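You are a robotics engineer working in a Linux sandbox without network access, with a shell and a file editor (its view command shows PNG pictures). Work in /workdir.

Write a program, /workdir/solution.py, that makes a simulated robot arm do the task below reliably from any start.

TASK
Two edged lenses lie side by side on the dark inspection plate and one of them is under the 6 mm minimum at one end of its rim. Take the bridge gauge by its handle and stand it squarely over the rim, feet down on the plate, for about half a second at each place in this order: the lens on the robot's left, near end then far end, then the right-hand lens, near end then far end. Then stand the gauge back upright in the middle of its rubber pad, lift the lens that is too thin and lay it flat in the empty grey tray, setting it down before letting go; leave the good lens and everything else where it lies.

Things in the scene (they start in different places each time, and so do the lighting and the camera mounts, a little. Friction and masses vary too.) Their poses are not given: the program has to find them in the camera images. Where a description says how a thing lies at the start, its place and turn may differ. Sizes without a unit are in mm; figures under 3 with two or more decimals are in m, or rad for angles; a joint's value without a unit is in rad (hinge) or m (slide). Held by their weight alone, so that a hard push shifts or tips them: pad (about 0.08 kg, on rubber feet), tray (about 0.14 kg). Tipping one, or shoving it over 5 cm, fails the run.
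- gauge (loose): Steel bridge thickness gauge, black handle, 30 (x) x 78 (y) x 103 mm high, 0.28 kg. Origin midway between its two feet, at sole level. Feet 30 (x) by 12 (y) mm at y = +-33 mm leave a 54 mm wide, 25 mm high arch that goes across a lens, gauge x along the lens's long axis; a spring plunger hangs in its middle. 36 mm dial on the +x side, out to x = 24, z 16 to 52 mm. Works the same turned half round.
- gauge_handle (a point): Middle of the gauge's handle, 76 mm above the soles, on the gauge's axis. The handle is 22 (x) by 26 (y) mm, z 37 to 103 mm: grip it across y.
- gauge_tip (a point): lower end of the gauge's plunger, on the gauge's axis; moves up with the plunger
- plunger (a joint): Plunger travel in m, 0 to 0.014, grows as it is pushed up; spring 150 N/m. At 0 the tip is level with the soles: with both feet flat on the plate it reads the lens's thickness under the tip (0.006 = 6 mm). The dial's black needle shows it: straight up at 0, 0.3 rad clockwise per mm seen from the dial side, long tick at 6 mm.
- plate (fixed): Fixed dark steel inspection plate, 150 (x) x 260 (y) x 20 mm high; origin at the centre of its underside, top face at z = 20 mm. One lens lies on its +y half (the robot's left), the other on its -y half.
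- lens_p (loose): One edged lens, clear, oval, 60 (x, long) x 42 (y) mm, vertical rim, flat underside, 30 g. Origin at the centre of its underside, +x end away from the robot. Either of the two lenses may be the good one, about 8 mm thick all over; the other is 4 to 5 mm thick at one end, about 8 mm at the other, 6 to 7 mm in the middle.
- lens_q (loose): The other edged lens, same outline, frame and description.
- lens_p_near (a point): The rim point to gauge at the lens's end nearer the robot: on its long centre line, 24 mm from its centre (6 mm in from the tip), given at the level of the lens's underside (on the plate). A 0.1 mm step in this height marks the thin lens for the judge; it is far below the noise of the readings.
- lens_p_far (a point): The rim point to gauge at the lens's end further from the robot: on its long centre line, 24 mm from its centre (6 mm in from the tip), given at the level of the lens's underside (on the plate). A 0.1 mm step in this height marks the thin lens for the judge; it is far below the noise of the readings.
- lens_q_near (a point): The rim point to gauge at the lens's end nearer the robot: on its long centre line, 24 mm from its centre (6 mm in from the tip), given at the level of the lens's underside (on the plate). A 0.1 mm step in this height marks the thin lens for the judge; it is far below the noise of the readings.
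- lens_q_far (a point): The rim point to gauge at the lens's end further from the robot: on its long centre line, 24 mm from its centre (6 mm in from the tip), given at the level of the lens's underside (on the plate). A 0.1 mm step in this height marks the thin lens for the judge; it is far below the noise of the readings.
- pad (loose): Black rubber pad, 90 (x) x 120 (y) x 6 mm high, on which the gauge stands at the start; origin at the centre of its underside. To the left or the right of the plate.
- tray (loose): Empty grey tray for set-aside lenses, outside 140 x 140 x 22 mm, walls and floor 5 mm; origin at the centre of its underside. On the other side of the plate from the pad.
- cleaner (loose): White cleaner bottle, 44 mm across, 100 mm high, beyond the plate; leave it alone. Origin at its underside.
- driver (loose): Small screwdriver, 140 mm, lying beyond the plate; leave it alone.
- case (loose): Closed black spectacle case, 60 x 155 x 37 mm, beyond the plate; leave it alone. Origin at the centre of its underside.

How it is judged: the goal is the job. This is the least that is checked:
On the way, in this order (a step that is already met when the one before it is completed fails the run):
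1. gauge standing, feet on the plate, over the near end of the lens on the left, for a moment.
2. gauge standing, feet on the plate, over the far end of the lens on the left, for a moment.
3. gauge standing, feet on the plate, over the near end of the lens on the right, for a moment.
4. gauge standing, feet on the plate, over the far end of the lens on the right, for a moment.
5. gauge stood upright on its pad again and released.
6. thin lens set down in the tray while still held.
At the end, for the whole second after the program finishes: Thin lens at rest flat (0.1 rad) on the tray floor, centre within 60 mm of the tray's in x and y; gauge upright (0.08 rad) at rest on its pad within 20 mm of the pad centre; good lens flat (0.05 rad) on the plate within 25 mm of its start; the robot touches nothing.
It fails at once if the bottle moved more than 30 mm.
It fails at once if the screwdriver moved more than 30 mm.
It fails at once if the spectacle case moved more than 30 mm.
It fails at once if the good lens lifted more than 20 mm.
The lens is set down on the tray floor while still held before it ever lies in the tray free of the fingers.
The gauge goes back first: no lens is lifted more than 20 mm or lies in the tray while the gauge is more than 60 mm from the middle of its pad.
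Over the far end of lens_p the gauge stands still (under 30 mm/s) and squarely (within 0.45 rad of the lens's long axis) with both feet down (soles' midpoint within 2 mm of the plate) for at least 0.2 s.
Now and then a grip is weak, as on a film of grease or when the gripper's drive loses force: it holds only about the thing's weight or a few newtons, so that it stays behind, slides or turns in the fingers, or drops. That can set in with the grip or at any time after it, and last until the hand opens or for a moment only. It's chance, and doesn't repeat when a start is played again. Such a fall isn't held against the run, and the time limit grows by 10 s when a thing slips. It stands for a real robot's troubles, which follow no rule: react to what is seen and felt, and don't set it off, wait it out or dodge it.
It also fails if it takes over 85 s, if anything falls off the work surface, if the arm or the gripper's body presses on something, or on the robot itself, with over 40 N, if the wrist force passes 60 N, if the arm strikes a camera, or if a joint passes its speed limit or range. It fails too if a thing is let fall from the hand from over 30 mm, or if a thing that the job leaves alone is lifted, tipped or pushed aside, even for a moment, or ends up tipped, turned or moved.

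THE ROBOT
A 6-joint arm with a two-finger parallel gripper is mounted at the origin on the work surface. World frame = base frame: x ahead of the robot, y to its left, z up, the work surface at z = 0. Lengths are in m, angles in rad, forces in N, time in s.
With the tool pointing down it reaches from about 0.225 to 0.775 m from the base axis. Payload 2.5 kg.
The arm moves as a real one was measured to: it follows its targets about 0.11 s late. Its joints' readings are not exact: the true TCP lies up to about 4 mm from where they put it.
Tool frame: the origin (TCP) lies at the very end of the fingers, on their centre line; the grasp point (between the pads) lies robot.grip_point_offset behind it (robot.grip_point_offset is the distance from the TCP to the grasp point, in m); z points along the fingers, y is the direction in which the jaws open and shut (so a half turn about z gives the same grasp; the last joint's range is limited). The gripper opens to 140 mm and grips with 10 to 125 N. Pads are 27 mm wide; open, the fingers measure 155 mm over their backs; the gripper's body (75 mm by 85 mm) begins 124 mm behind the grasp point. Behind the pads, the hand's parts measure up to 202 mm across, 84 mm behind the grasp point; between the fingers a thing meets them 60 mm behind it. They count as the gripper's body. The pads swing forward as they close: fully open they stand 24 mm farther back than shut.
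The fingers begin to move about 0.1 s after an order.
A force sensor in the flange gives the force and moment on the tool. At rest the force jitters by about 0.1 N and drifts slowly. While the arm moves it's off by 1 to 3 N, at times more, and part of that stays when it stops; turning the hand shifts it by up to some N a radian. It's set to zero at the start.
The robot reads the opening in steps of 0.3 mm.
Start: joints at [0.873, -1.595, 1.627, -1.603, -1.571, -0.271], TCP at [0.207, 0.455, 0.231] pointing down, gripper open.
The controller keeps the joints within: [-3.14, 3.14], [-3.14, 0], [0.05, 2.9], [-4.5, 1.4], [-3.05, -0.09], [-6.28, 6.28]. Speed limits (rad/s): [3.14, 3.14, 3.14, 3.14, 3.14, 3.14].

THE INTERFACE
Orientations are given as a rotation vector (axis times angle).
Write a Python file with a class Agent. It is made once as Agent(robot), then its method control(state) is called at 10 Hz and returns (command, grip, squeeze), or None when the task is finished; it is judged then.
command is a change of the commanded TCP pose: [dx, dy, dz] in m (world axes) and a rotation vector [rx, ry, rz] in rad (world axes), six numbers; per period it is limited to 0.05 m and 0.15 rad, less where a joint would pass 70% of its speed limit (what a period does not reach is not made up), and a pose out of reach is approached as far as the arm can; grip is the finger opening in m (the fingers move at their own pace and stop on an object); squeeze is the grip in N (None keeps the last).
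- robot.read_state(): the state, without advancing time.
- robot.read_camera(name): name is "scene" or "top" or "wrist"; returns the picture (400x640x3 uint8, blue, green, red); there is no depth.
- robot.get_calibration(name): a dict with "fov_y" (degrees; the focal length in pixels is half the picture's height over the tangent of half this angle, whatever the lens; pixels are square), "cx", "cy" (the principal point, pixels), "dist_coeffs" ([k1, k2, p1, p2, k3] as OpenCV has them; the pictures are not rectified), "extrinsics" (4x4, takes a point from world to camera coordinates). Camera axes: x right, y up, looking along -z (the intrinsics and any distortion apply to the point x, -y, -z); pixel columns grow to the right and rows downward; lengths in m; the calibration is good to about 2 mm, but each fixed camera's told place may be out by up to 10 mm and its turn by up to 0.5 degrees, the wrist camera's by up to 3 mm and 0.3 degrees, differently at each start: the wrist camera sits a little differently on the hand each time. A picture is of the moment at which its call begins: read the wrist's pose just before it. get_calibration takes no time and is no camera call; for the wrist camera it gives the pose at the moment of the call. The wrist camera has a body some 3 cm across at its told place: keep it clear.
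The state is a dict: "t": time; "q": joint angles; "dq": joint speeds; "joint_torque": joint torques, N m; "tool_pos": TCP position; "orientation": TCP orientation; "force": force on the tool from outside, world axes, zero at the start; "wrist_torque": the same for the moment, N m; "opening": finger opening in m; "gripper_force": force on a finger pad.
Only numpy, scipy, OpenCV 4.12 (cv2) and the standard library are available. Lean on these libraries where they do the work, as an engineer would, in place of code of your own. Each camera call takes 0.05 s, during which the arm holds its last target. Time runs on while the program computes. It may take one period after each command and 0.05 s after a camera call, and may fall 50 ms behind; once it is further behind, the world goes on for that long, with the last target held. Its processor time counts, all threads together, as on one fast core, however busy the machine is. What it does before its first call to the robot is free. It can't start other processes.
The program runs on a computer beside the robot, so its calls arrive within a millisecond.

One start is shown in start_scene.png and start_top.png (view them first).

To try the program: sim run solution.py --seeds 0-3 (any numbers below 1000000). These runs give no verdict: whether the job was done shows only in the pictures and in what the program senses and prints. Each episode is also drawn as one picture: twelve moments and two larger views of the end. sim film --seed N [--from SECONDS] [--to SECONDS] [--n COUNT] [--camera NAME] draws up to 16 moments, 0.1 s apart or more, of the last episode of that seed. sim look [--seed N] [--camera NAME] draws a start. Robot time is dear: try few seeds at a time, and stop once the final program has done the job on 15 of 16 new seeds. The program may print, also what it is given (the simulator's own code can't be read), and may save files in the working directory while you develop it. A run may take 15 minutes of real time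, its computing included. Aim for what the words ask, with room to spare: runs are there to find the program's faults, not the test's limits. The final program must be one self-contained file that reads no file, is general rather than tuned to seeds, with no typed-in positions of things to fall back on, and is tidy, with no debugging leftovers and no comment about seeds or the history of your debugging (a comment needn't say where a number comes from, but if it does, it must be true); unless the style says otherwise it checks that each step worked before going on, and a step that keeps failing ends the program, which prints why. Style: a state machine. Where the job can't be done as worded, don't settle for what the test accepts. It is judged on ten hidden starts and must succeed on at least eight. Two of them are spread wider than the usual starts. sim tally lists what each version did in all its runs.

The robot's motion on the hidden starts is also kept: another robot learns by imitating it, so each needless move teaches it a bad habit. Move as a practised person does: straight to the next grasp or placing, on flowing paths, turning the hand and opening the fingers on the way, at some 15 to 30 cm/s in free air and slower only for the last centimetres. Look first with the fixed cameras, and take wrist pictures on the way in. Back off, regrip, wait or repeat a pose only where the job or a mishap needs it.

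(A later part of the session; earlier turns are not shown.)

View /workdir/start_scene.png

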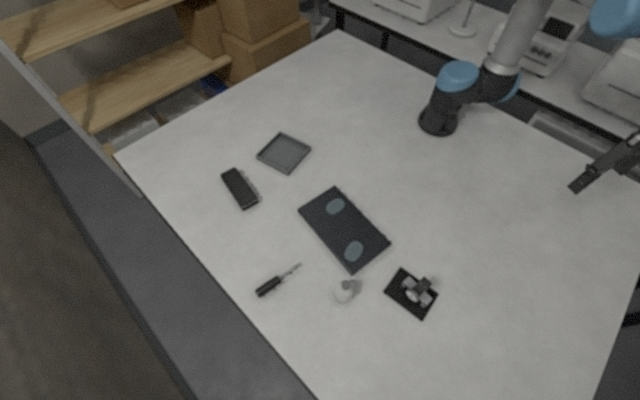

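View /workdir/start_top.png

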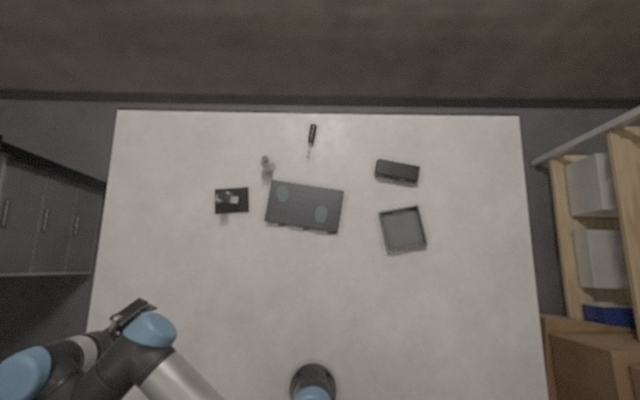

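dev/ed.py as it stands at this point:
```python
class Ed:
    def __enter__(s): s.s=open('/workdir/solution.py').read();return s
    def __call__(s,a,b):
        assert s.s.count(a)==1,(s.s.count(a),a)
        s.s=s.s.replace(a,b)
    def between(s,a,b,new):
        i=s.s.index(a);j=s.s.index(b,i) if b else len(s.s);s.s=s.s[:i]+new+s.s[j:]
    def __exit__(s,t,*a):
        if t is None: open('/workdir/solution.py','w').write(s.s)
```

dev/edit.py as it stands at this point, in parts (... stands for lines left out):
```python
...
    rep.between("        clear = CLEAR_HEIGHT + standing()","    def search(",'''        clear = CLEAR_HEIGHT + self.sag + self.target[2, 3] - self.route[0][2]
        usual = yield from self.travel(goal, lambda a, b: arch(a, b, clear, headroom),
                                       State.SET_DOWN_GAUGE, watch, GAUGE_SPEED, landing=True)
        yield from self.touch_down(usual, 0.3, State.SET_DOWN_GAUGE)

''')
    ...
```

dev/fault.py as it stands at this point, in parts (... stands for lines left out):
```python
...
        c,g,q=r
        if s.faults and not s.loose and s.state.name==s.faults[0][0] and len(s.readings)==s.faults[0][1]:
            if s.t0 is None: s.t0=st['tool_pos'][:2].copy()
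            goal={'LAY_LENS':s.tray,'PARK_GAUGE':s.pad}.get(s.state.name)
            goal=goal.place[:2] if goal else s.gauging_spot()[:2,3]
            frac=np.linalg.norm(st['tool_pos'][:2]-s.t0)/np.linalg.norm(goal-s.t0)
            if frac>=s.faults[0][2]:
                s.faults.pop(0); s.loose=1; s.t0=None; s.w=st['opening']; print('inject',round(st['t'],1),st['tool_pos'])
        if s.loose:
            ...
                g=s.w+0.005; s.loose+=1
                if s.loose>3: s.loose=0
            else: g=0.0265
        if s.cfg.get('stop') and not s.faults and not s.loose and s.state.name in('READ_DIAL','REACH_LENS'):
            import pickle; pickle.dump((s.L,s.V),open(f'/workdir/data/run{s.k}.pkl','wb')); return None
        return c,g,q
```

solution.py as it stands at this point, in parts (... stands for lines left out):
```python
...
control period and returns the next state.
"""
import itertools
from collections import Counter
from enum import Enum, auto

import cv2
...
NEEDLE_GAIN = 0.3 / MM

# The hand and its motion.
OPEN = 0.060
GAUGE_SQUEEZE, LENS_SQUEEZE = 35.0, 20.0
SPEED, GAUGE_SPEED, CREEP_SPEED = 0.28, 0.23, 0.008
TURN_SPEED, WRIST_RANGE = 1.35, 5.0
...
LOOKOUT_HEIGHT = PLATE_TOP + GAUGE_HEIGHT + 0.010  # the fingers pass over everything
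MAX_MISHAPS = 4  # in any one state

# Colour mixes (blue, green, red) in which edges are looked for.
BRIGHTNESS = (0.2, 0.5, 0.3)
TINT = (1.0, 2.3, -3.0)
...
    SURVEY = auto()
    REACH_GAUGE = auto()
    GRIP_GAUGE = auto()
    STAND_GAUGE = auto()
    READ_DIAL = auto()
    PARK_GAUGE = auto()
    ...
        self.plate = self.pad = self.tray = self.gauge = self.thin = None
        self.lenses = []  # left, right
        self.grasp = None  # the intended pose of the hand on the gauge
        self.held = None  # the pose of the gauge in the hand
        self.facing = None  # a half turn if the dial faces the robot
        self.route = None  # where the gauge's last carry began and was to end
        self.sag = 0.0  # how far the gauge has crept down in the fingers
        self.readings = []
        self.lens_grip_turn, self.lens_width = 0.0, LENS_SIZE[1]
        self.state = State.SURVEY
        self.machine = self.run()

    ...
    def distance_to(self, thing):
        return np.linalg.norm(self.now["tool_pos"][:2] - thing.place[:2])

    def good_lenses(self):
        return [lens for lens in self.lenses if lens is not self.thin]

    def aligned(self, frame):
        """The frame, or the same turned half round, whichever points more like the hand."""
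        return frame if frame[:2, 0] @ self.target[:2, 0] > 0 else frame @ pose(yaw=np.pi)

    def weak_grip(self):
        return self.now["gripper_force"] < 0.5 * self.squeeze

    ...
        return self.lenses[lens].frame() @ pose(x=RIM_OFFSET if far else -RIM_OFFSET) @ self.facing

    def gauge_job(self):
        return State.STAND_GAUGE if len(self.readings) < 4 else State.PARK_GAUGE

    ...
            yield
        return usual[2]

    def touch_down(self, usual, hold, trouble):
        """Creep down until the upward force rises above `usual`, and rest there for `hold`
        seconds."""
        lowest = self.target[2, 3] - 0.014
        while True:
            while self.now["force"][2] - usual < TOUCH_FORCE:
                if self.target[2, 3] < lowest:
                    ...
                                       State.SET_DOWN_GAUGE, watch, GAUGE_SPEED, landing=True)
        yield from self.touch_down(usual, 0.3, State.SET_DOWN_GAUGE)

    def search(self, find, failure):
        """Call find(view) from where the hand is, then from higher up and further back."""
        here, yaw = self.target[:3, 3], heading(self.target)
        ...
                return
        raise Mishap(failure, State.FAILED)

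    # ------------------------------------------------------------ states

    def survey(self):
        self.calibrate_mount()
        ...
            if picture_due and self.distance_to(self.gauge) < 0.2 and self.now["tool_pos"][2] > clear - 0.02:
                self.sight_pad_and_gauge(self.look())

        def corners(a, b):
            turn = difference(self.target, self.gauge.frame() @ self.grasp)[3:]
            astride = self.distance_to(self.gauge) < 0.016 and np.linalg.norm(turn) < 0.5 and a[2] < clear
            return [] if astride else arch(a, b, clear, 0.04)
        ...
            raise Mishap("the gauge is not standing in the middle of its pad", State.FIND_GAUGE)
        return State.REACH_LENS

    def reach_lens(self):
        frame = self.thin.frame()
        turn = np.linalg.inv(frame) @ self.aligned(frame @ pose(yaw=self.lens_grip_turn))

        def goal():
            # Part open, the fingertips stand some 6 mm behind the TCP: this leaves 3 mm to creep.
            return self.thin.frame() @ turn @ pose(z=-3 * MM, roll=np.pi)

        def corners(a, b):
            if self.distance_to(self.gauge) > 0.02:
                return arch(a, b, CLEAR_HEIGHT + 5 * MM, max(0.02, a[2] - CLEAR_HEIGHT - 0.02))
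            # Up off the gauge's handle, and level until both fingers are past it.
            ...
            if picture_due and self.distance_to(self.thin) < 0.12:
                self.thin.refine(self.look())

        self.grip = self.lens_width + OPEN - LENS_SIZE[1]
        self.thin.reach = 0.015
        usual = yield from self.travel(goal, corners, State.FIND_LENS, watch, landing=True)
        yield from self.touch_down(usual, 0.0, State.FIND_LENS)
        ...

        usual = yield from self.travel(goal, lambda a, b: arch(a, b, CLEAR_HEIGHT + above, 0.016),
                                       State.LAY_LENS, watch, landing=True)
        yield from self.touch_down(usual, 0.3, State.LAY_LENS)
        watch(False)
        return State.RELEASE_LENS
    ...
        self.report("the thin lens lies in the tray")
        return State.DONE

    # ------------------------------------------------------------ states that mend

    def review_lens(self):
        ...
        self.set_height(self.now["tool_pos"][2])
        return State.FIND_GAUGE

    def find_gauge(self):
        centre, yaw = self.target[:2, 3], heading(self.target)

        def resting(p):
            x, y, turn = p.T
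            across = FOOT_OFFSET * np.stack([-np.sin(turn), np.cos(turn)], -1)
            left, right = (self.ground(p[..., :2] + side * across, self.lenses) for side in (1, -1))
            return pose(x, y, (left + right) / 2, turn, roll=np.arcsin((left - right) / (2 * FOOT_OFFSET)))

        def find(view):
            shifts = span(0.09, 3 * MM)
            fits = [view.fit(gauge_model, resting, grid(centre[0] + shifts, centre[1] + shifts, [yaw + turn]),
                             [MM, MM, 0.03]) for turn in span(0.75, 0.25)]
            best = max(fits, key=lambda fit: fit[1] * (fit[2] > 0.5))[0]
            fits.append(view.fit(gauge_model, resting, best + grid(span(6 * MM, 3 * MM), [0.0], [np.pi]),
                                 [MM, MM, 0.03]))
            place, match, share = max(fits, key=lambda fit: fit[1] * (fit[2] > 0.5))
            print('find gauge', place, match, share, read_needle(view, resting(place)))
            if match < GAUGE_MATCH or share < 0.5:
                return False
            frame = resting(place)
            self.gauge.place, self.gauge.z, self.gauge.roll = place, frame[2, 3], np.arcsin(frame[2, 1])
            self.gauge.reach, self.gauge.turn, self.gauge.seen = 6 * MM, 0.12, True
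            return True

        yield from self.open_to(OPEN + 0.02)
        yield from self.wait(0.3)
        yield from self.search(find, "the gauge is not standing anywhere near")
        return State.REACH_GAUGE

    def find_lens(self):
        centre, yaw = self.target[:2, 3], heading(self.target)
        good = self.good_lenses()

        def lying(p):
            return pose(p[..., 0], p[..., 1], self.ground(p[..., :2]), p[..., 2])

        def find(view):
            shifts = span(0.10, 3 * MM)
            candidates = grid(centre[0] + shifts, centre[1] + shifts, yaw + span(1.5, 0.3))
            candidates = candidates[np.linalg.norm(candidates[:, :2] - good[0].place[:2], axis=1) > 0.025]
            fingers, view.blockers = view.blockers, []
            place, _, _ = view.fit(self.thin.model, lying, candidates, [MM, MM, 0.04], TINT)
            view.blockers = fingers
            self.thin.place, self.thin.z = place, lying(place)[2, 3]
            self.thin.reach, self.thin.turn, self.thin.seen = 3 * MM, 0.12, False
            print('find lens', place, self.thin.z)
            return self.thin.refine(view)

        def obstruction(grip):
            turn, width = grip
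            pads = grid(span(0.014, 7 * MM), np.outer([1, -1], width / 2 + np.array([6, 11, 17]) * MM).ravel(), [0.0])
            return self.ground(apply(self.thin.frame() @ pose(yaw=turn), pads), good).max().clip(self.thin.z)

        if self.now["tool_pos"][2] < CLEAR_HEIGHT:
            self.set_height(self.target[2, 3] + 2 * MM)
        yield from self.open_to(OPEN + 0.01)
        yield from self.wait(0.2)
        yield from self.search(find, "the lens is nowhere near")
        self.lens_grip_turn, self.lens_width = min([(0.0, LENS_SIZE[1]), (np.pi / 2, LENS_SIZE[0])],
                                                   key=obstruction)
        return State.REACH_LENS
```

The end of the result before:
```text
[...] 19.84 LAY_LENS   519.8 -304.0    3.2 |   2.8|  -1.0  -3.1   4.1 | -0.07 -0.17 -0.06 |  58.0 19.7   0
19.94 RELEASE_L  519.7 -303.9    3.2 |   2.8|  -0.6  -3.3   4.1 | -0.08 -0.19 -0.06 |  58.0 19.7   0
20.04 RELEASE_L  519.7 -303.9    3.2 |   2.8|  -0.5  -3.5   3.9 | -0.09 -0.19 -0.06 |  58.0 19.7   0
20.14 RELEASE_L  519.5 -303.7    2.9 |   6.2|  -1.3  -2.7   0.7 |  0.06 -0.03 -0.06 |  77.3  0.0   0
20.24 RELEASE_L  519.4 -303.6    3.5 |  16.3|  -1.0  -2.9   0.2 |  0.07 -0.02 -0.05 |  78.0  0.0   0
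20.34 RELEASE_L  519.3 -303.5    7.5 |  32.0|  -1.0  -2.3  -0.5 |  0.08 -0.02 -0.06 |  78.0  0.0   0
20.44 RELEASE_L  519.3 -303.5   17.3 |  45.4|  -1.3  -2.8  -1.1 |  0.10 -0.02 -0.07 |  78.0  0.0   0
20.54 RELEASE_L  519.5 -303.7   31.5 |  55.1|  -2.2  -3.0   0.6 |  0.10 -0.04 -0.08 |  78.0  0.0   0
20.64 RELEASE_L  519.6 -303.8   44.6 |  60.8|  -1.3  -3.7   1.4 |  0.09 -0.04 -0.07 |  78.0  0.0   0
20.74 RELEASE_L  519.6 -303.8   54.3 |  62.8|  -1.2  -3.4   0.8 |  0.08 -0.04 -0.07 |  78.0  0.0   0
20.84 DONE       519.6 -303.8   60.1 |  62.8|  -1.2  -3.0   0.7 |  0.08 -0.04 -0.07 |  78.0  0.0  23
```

View /workdir/pics/part_0_12.png

View /workdir/pics/m2.png

View /workdir/pics/m.png

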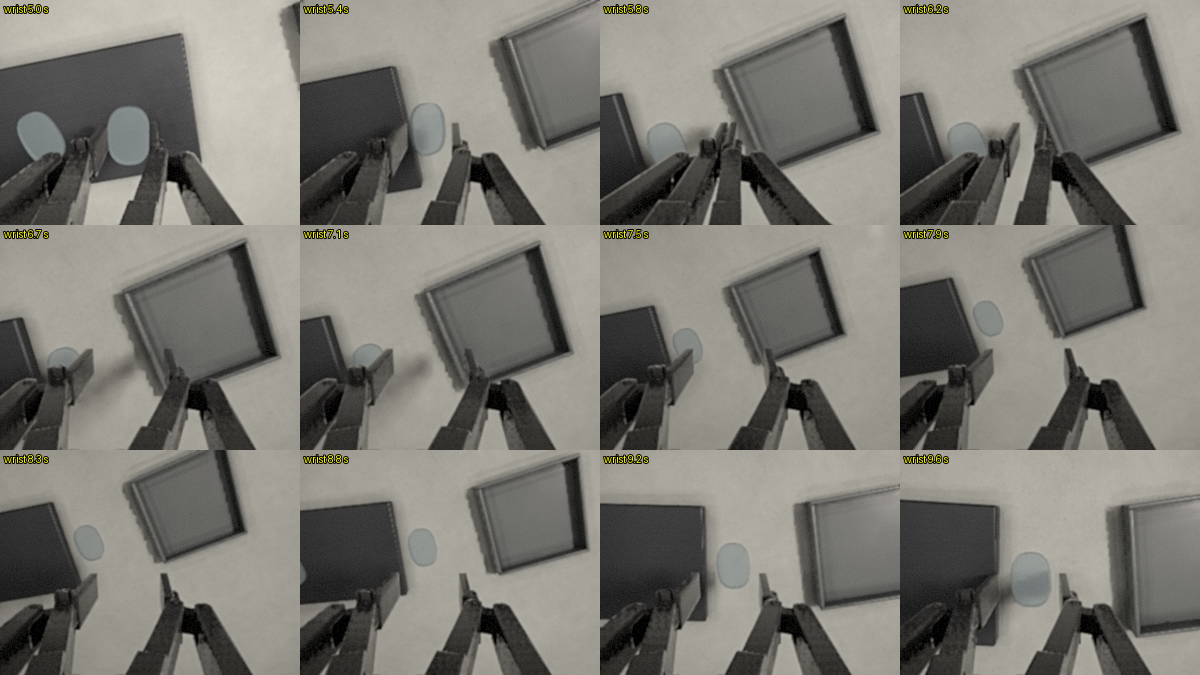

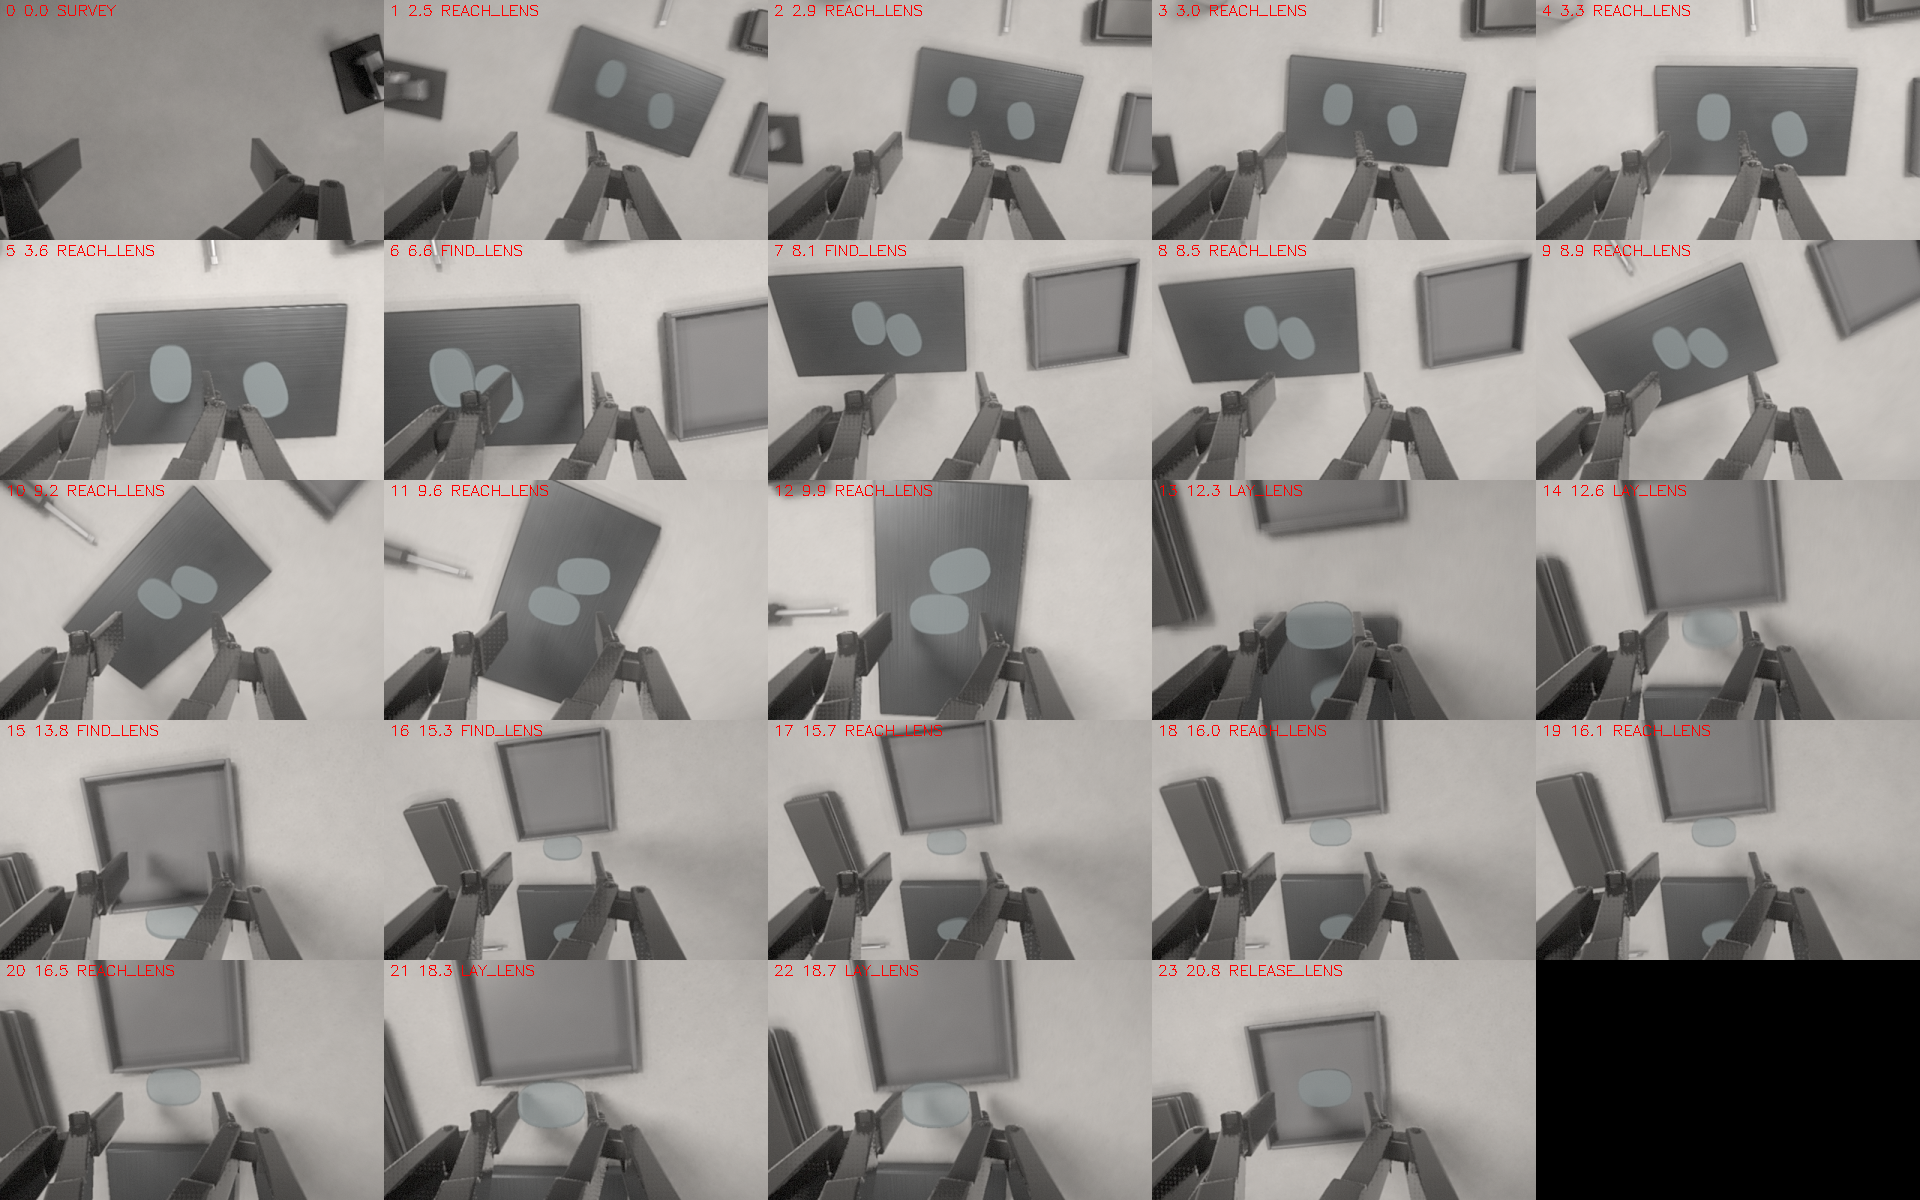

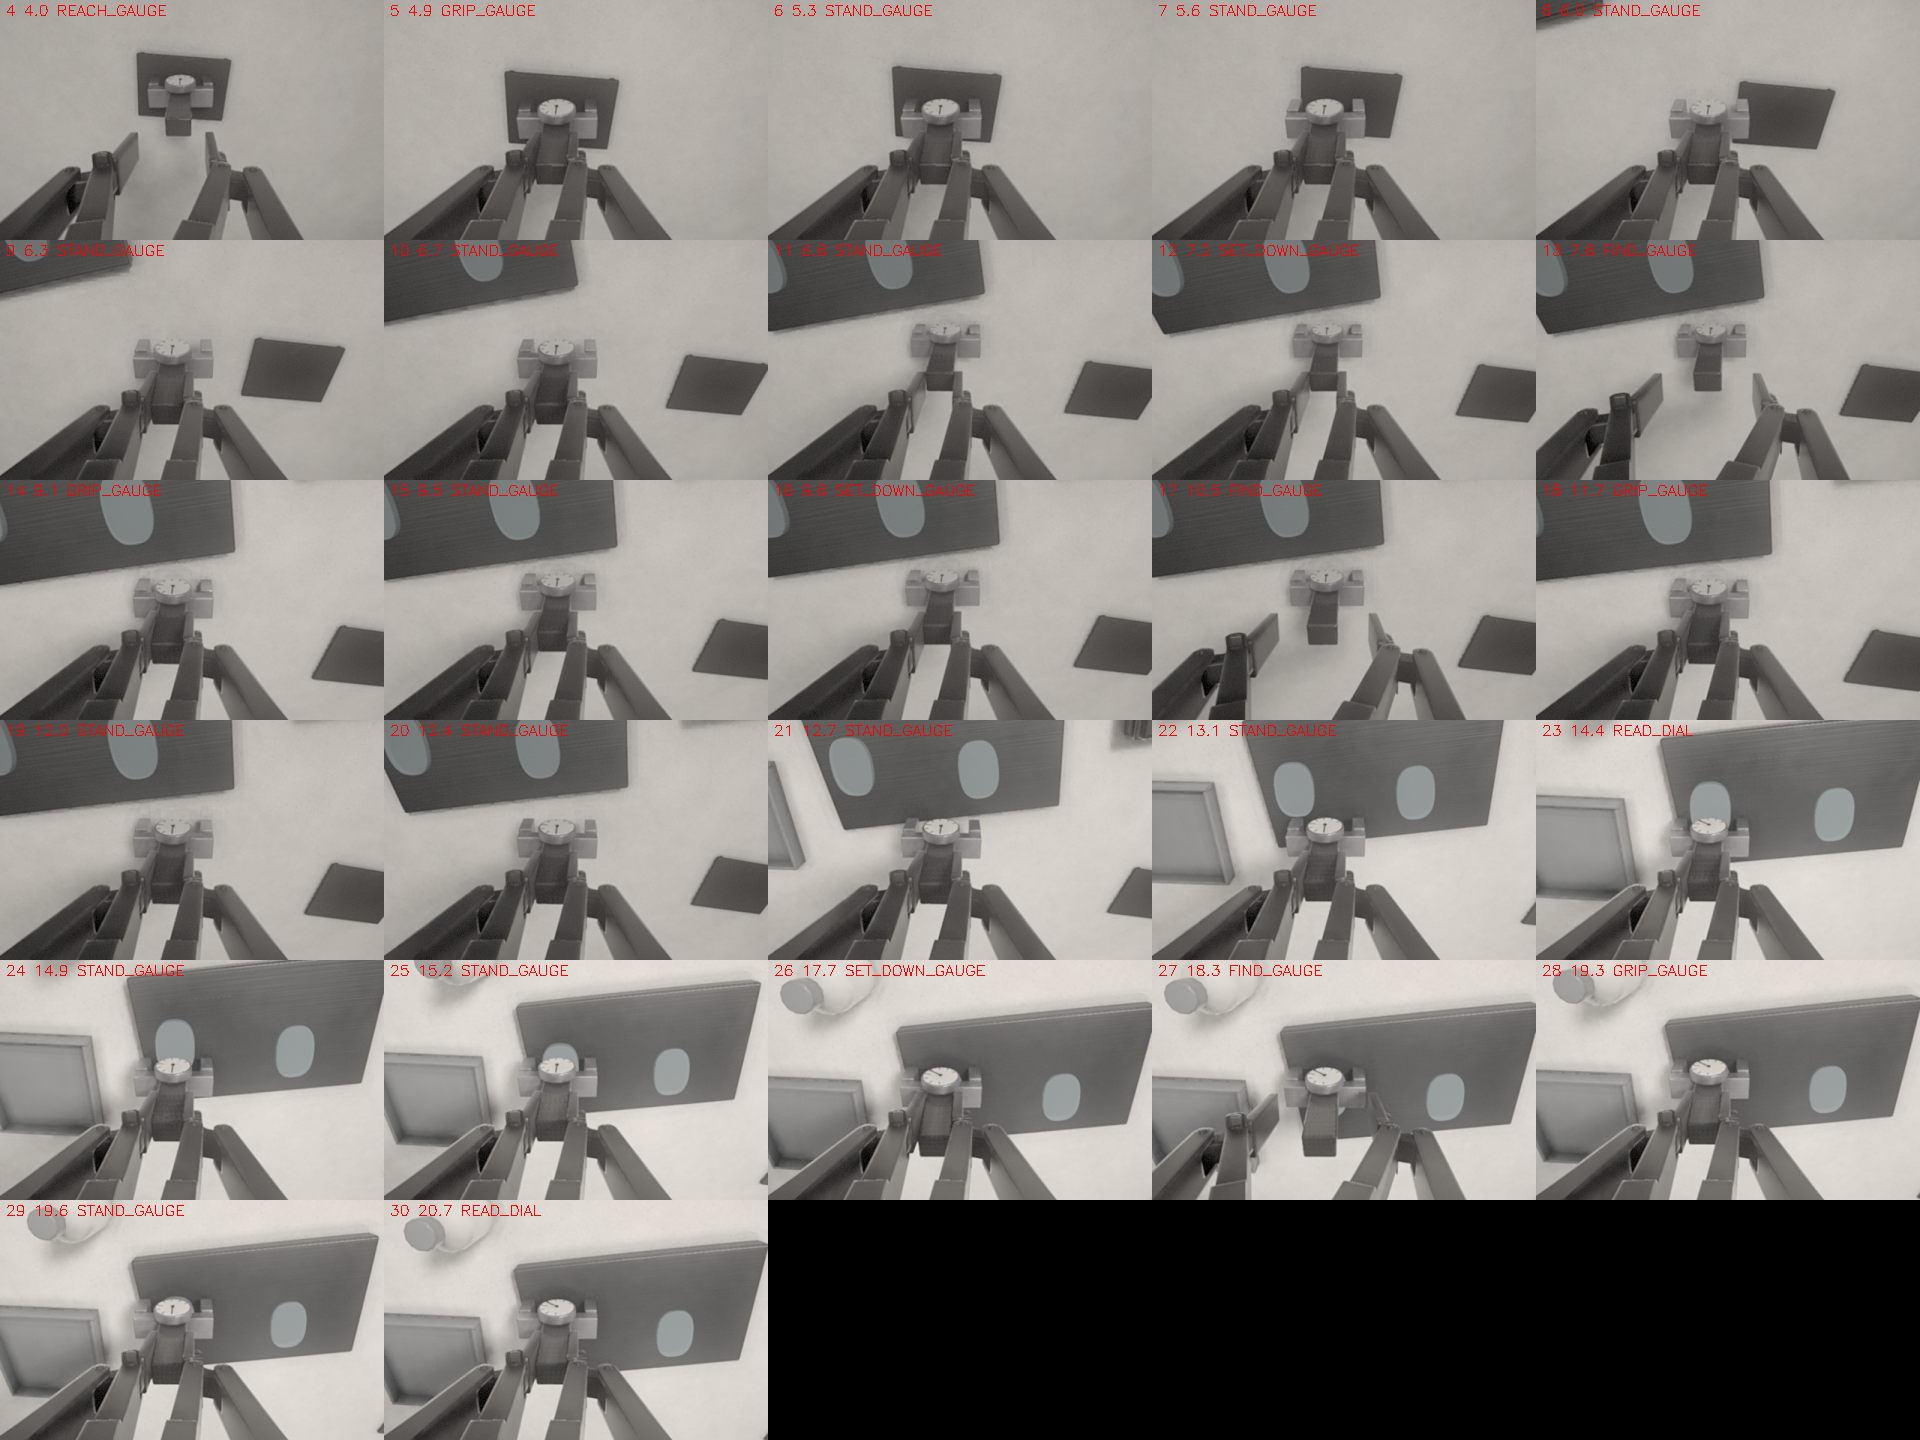

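```bash
cd /workdir; cat > dev/edit.py <<'E'
from ed import Ed
with Ed() as rep:
    rep('''    def touch_down(self, usual, hold, trouble):
        """Creep down until the upward force rises above `usual`, and rest there for `hold`
        seconds."""
        lowest = self.target[2, 3] - 0.014
''','''    def touch_down(self, usual, depth, hold, trouble):
        """Creep down, by `depth` at most, until the upward force rises above `usual`, and
        rest there for `hold` seconds."""
        lowest = self.target[2, 3] - depth
''')
    rep("self.touch_down(usual, 0.3, State.SET_DOWN_GAUGE)","self.touch_down(usual, 0.010, 0.3, State.SET_DOWN_GAUGE)")
    rep("self.touch_down(usual, 0.3, State.LAY_LENS)","self.touch_down(usual, 0.014, 0.3, State.FIND_LENS)")
    rep.between("    def search(self","    # ------------------------------------------------------------ states\n",'''    def search(self, find, places):
        """Call find(view, place) from high over each of the places in turn, until it succeeds."""
        yaw = heading(self.target)
        for place in places:
            lookout = pose(*place, LOOKOUT_HEIGHT + 0.02, yaw) @ pose(x=-0.03, pitch=0.2, roll=np.pi)
            yield from self.travel(lambda: lookout, lambda a, b: arch(a, b, LOOKOUT_HEIGHT, 0.02), State.FAILED)
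            yield from self.wait(0.2)
            if find(self.look(), place):
                return True
        return False

''')
    rep("        self.lens_grip_turn, self.lens_width = 0.0, LENS_SIZE[1]\n","        self.lens_grip = LENS_GRIPS[0]\n")
    rep("from collections import Counter\n","from collections import Counter, namedtuple\n")
    rep("# Colour mixes",'''# Ways to take the lens: across its width, or across its length if something is in the way.
LensGrip = namedtuple("LensGrip", "turn width opening")
LENS_GRIPS = LensGrip(0.0, LENS_SIZE[1], OPEN), LensGrip(np.pi / 2, LENS_SIZE[0], 0.076)

# Colour mixes''')
    rep('''    def weak_grip(self):''','''    def under_fingers(self, grip, margin):
        """How far the ground rises above the thin lens's own, within `margin` of the open pads."""
        across = grip.opening / 2 + np.linspace(-margin, PAD_THICKNESS + margin, 7)
        points = grid(np.linspace(-1, 1, 9) * (PAD_WIDTH / 2 + margin), np.r_[across, -across], [0.0])
        others = [lens for lens in self.lenses if lens is not self.thin]
        heights = self.ground(apply(self.thin.frame() @ pose(yaw=grip.turn), points), others)
        return max(0.0, heights.max() - self.thin.z)

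    def weak_grip(self):'''.replace("PAD_THICKNESS","FINGER_THICKNESS").replace("PAD_WIDTH","FINGER_WIDTH"))
    rep("OPEN = 0.060\n","FINGER_WIDTH, FINGER_THICKNESS = 0.027, 0.0075\nOPEN = 0.060\n")
    rep.between("    def good_lenses(self):","    def aligned(","")
    rep.between("    def reach_lens(self):","        def corners(a, b):\n            if self.distance_to(self.gauge) > 0.02",'''    def reach_lens(self):
        frame = self.thin.frame()
        turn = np.linalg.inv(frame) @ self.aligned(frame @ pose(yaw=self.lens_grip.turn))
        hazard = self.under_fingers(self.lens_grip, 6 * MM)

        def goal():
            # Part open, the fingertips stand some 6 mm behind the TCP: this leaves 3 mm to creep.
            return self.thin.frame() @ turn @ pose(z=hazard - 3 * MM, roll=np.pi)

''')
    rep.between("        self.grip = self.lens_width + OPEN - LENS_SIZE[1]\n        self.thin.reach","    # ------------------------------------------------------------ states that mend",'''        self.grip, self.thin.reach = self.lens_grip.opening, 0.015
        usual = yield from self.travel(goal, corners, State.FIND_LENS, watch, landing=True)
        yield from self.touch_down(usual, hazard + 0.016, 0.0, State.FIND_LENS)
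        if self.now["tool_pos"][2] > self.thin.z:
            raise Mishap("a fingertip came down on something beside the lens", State.FIND_LENS)
        return State.GRIP_LENS

    def grip_lens(self):
        # The pads swing forward as they close: rise enough for them to end just off the surface.
        self.set_height(self.target[2, 3] + 0.075 * self.lens_grip.width)
        if not (yield from self.close_on(self.lens_grip.width, LENS_SQUEEZE)):
            raise Mishap("the fingers did not close on the lens", State.FIND_LENS)
        self.held = np.linalg.inv(self.target) @ self.thin.frame()
        return State.LAY_LENS

    def lay_lens(self):
        above, yaw = self.target[2, 3] - (self.target @ self.held)[2, 3], heading(self.target)

        def goal():
            return pose(*self.tray.place[:2], TRAY_FLOOR + above + 2 * MM, yaw, roll=np.pi)

        def watch(picture_due):
            if self.now["opening"] < self.lens_grip.width - 6 * MM:
                raise Mishap("the lens has left the fingers", State.FIND_LENS)
            if picture_due and 0.02 < self.distance_to(self.tray) < 0.15:
                self.tray.refine(self.look())

        usual = yield from self.travel(goal, lambda a, b: arch(a, b, CLEAR_HEIGHT + above, 0.016),
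                                       State.LAY_LENS, watch, landing=True)
        yield from self.touch_down(usual, 0.014, 0.3, State.LAY_LENS)
        watch(False)
        return State.RELEASE_LENS

    def release_lens(self):
        yield from self.open_to(self.lens_grip.opening)
        laid = self.target @ self.held
        lens = Thing(LENS_MODEL, [*laid[:2, 3], heading(laid)], TRAY_FLOOR, 0.024, 0.48, TINT)
        away = pose(z=0.06) @ self.target
        yield from self.travel(lambda: away, lambda a, b: [], State.FAILED)
        if not lens.refine(self.look()):
            raise Mishap("the lens is not seen in the tray", State.FIND_LENS)
        self.report("the thin lens lies in the tray")
        return State.DONE

''')
    rep("self.held = None  # the pose of the gauge in the hand","self.held = None  # the pose of the gauge or the lens in the hand")
    rep.between("    def find_gauge(self):",None,'''    def find_gauge(self):
        """Let go, and look for the gauge standing wherever it came down."""
        here, yaw = self.target[:2, 3], heading(self.target)

        def resting(places):
            x, y, turn = places.T
            across = FOOT_OFFSET * np.stack([-np.sin(turn), np.cos(turn)], -1)
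            left, right = (self.ground(places[..., :2] + side * across, self.lenses) for side in (1, -1))
            return pose(x, y, (left + right) / 2, turn, roll=np.arcsin((left - right) / (2 * FOOT_OFFSET)))

        def find(view, centre):
            def fit(candidates):
                place, match, share = view.fit(gauge_model, resting, candidates, [MM, MM, 0.03])
                return place, match * (share > 0.5)

            xs, ys = centre[:, None] + span(0.075, 3 * MM)
            fits = [fit(grid(xs, ys, [yaw + turn])) for turn in span(0.75, 0.25)]
            best, _ = max(fits, key=lambda found: found[1])
            fits.append(fit(best + grid(span(3 * MM, 3 * MM), span(3 * MM, 3 * MM), [np.pi])))
            place, match = max(fits, key=lambda found: found[1])
            print('find gauge', place, match, fits[-1][1], resting(place)[2])
            if match < GAUGE_MATCH:
                return False
            frame = resting(place)
            self.gauge.place, self.gauge.z, self.gauge.roll = place, frame[2, 3], np.arcsin(frame[2, 1])
            self.gauge.reach, self.gauge.turn, self.gauge.seen = 6 * MM, 0.12, True
            return True

        yield from self.open_to(OPEN + 0.02)
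        yield from self.wait(0.2)
        if not find(self.look(), here):
            if not (yield from self.search(find, [here, towards(here, self.gauge.place[:2], 0.08)])):
                raise Mishap("the gauge is not standing anywhere near", State.FAILED)
        return State.REACH_GAUGE

    def find_lens(self):
        """Look for the thin lens, going back along the way it was carried."""
        here, origin = self.target[:2, 3], self.thin.place[:2].copy()
        good = next(lens for lens in self.lenses if lens is not self.thin)

        def lying(places):
            return pose(z=self.ground(places)) @ level(places)

        def find(view, centre):
            for thing in (self.plate, self.tray):
                thing.refine(view)
            xs, ys = centre[:, None] + span(0.10, 3 * MM)
            candidates = grid(xs, ys, span(1.5, 0.3))
            candidates = candidates[np.linalg.norm(candidates[:, :2] - good.place[:2], axis=1) > 0.025]
            fingers, view.blockers = view.blockers, []
            place, _, _ = view.fit(LENS_MODEL, lying, candidates, [MM, MM, 0.04], TINT)
            view.blockers = fingers
            self.thin.place, self.thin.z = place, lying(place)[2, 3]
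            self.thin.reach, self.thin.turn, self.thin.seen = 3 * MM, 0.12, False
            print('find lens', place, self.thin.z)
            return self.thin.refine(view)

        def crowding(grip):
            return sum(self.under_fingers(grip, margin * MM) for margin in (0, 2, 4, 6))

        self.grip = self.lens_grip.opening
        way_back = np.arange(0.03, np.linalg.norm(origin - here) + 0.12, 0.12)
        if not (yield from self.search(find, [towards(here, origin, back) for back in way_back])):
            raise Mishap("the lens is nowhere along the way", State.FAILED)
        self.lens_grip = min(LENS_GRIPS, key=crowding)
        return State.REACH_LENS
''')
E
python3 dev/edit.py
python3 - <<'E'
s=open('/workdir/dev/fault.py').read()
s=s.replace("            if frac>=s.faults[0][2]:","""            f=s.faults[0][2]
            if isinstance(f,tuple):
                ahead=st['tool_pos'][:2]+(goal-s.t0)/np.linalg.norm(goal-s.t0)*f[1]
                on=s.plate.covers(ahead,S.PLATE_SIZE) if f[0]!='tray' else s.tray.covers(ahead,S.TRAY_SIZE)
                go=frac>.05 and (not on if f[0]=='off' else on)
            else: go=frac>=f
            if go:""").replace("s.loose>3","s.loose>2").replace("('READ_DIAL','REACH_LENS')","s.cfg['stop']")
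open('/workdir/dev/fault.py','w').write(s)
E
cat > dev/fault.txt <<'E'
[dict(f=[('STAND_GAUGE',0,('on',.10))],stop=['READ_DIAL']),dict(f=[('STAND_GAUGE',0,('on',.06))],stop=['READ_DIAL']),
 dict(f=[('PARK_GAUGE',4,('off',.06)),('LAY_LENS',4,('off',.05))]),dict(f=[('LAY_LENS',4,('tray',.07)),('LAY_LENS',4,('tray',.0))],lens=2)]
E
sim run dev/fault.py --seeds 16-19
```

```text
seed 16: stopped at 0.00 s: the program stopped with an error, or used up its computing time (0.0 s)
  peaks (forces smoothed over 0.04 s; joint_speed as a share of its limit): {'wrist_N': 0.0, 'joint_speed': 0.0}
  printed:
    Traceback (most recent call last):
      File "/workdir/dev/fault.py", line 39
        if s.cfg.get('stop') and not s.faults and not s.loose and s.state.name ins.cfg['stop']:
                                                                               ^^^
    SyntaxError: invalid syntax
seed 17: stopped at 0.00 s: the program stopped with an error, or used up its computing time (0.0 s)
  peaks (forces smoothed over 0.04 s; joint_speed as a share of its limit): {'wrist_N': 0.0, 'joint_speed': 0.0}
  printed:
    Traceback (most recent call last):
      File "/workdir/dev/fault.py", line 39
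        if s.cfg.get('stop') and not s.faults and not s.loose and s.state.name ins.cfg['stop']:
                                                                               ^^^
    SyntaxError: invalid syntax
seed 18: stopped at 0.00 s: the program stopped with an error, or used up its computing time (0.0 s)
  peaks (forces smoothed over 0.04 s; joint_speed as a share of its limit): {'wrist_N': 0.0, 'joint_speed': 0.0}
  printed:
    Traceback (most recent call last):
      File "/workdir/dev/fault.py", line 39
        if s.cfg.get('stop') and not s.faults and not s.loose and s.state.name ins.cfg['stop']:
                                                                               ^^^
    SyntaxError: invalid syntax
seed 19: stopped at 0.00 s: the program stopped with an error, or used up its computing time (0.0 s)
  peaks (forces smoothed over 0.04 s; joint_speed as a share of its limit): {'wrist_N': 0.0, 'joint_speed': 0.0}
  printed:
    Traceback (most recent call last):
      File "/workdir/dev/fault.py", line 39
        if s.cfg.get('stop') and not s.faults and not s.loose and s.state.name ins.cfg['stop']:
                                                                               ^^^
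    SyntaxError: invalid syntax
4 run
```

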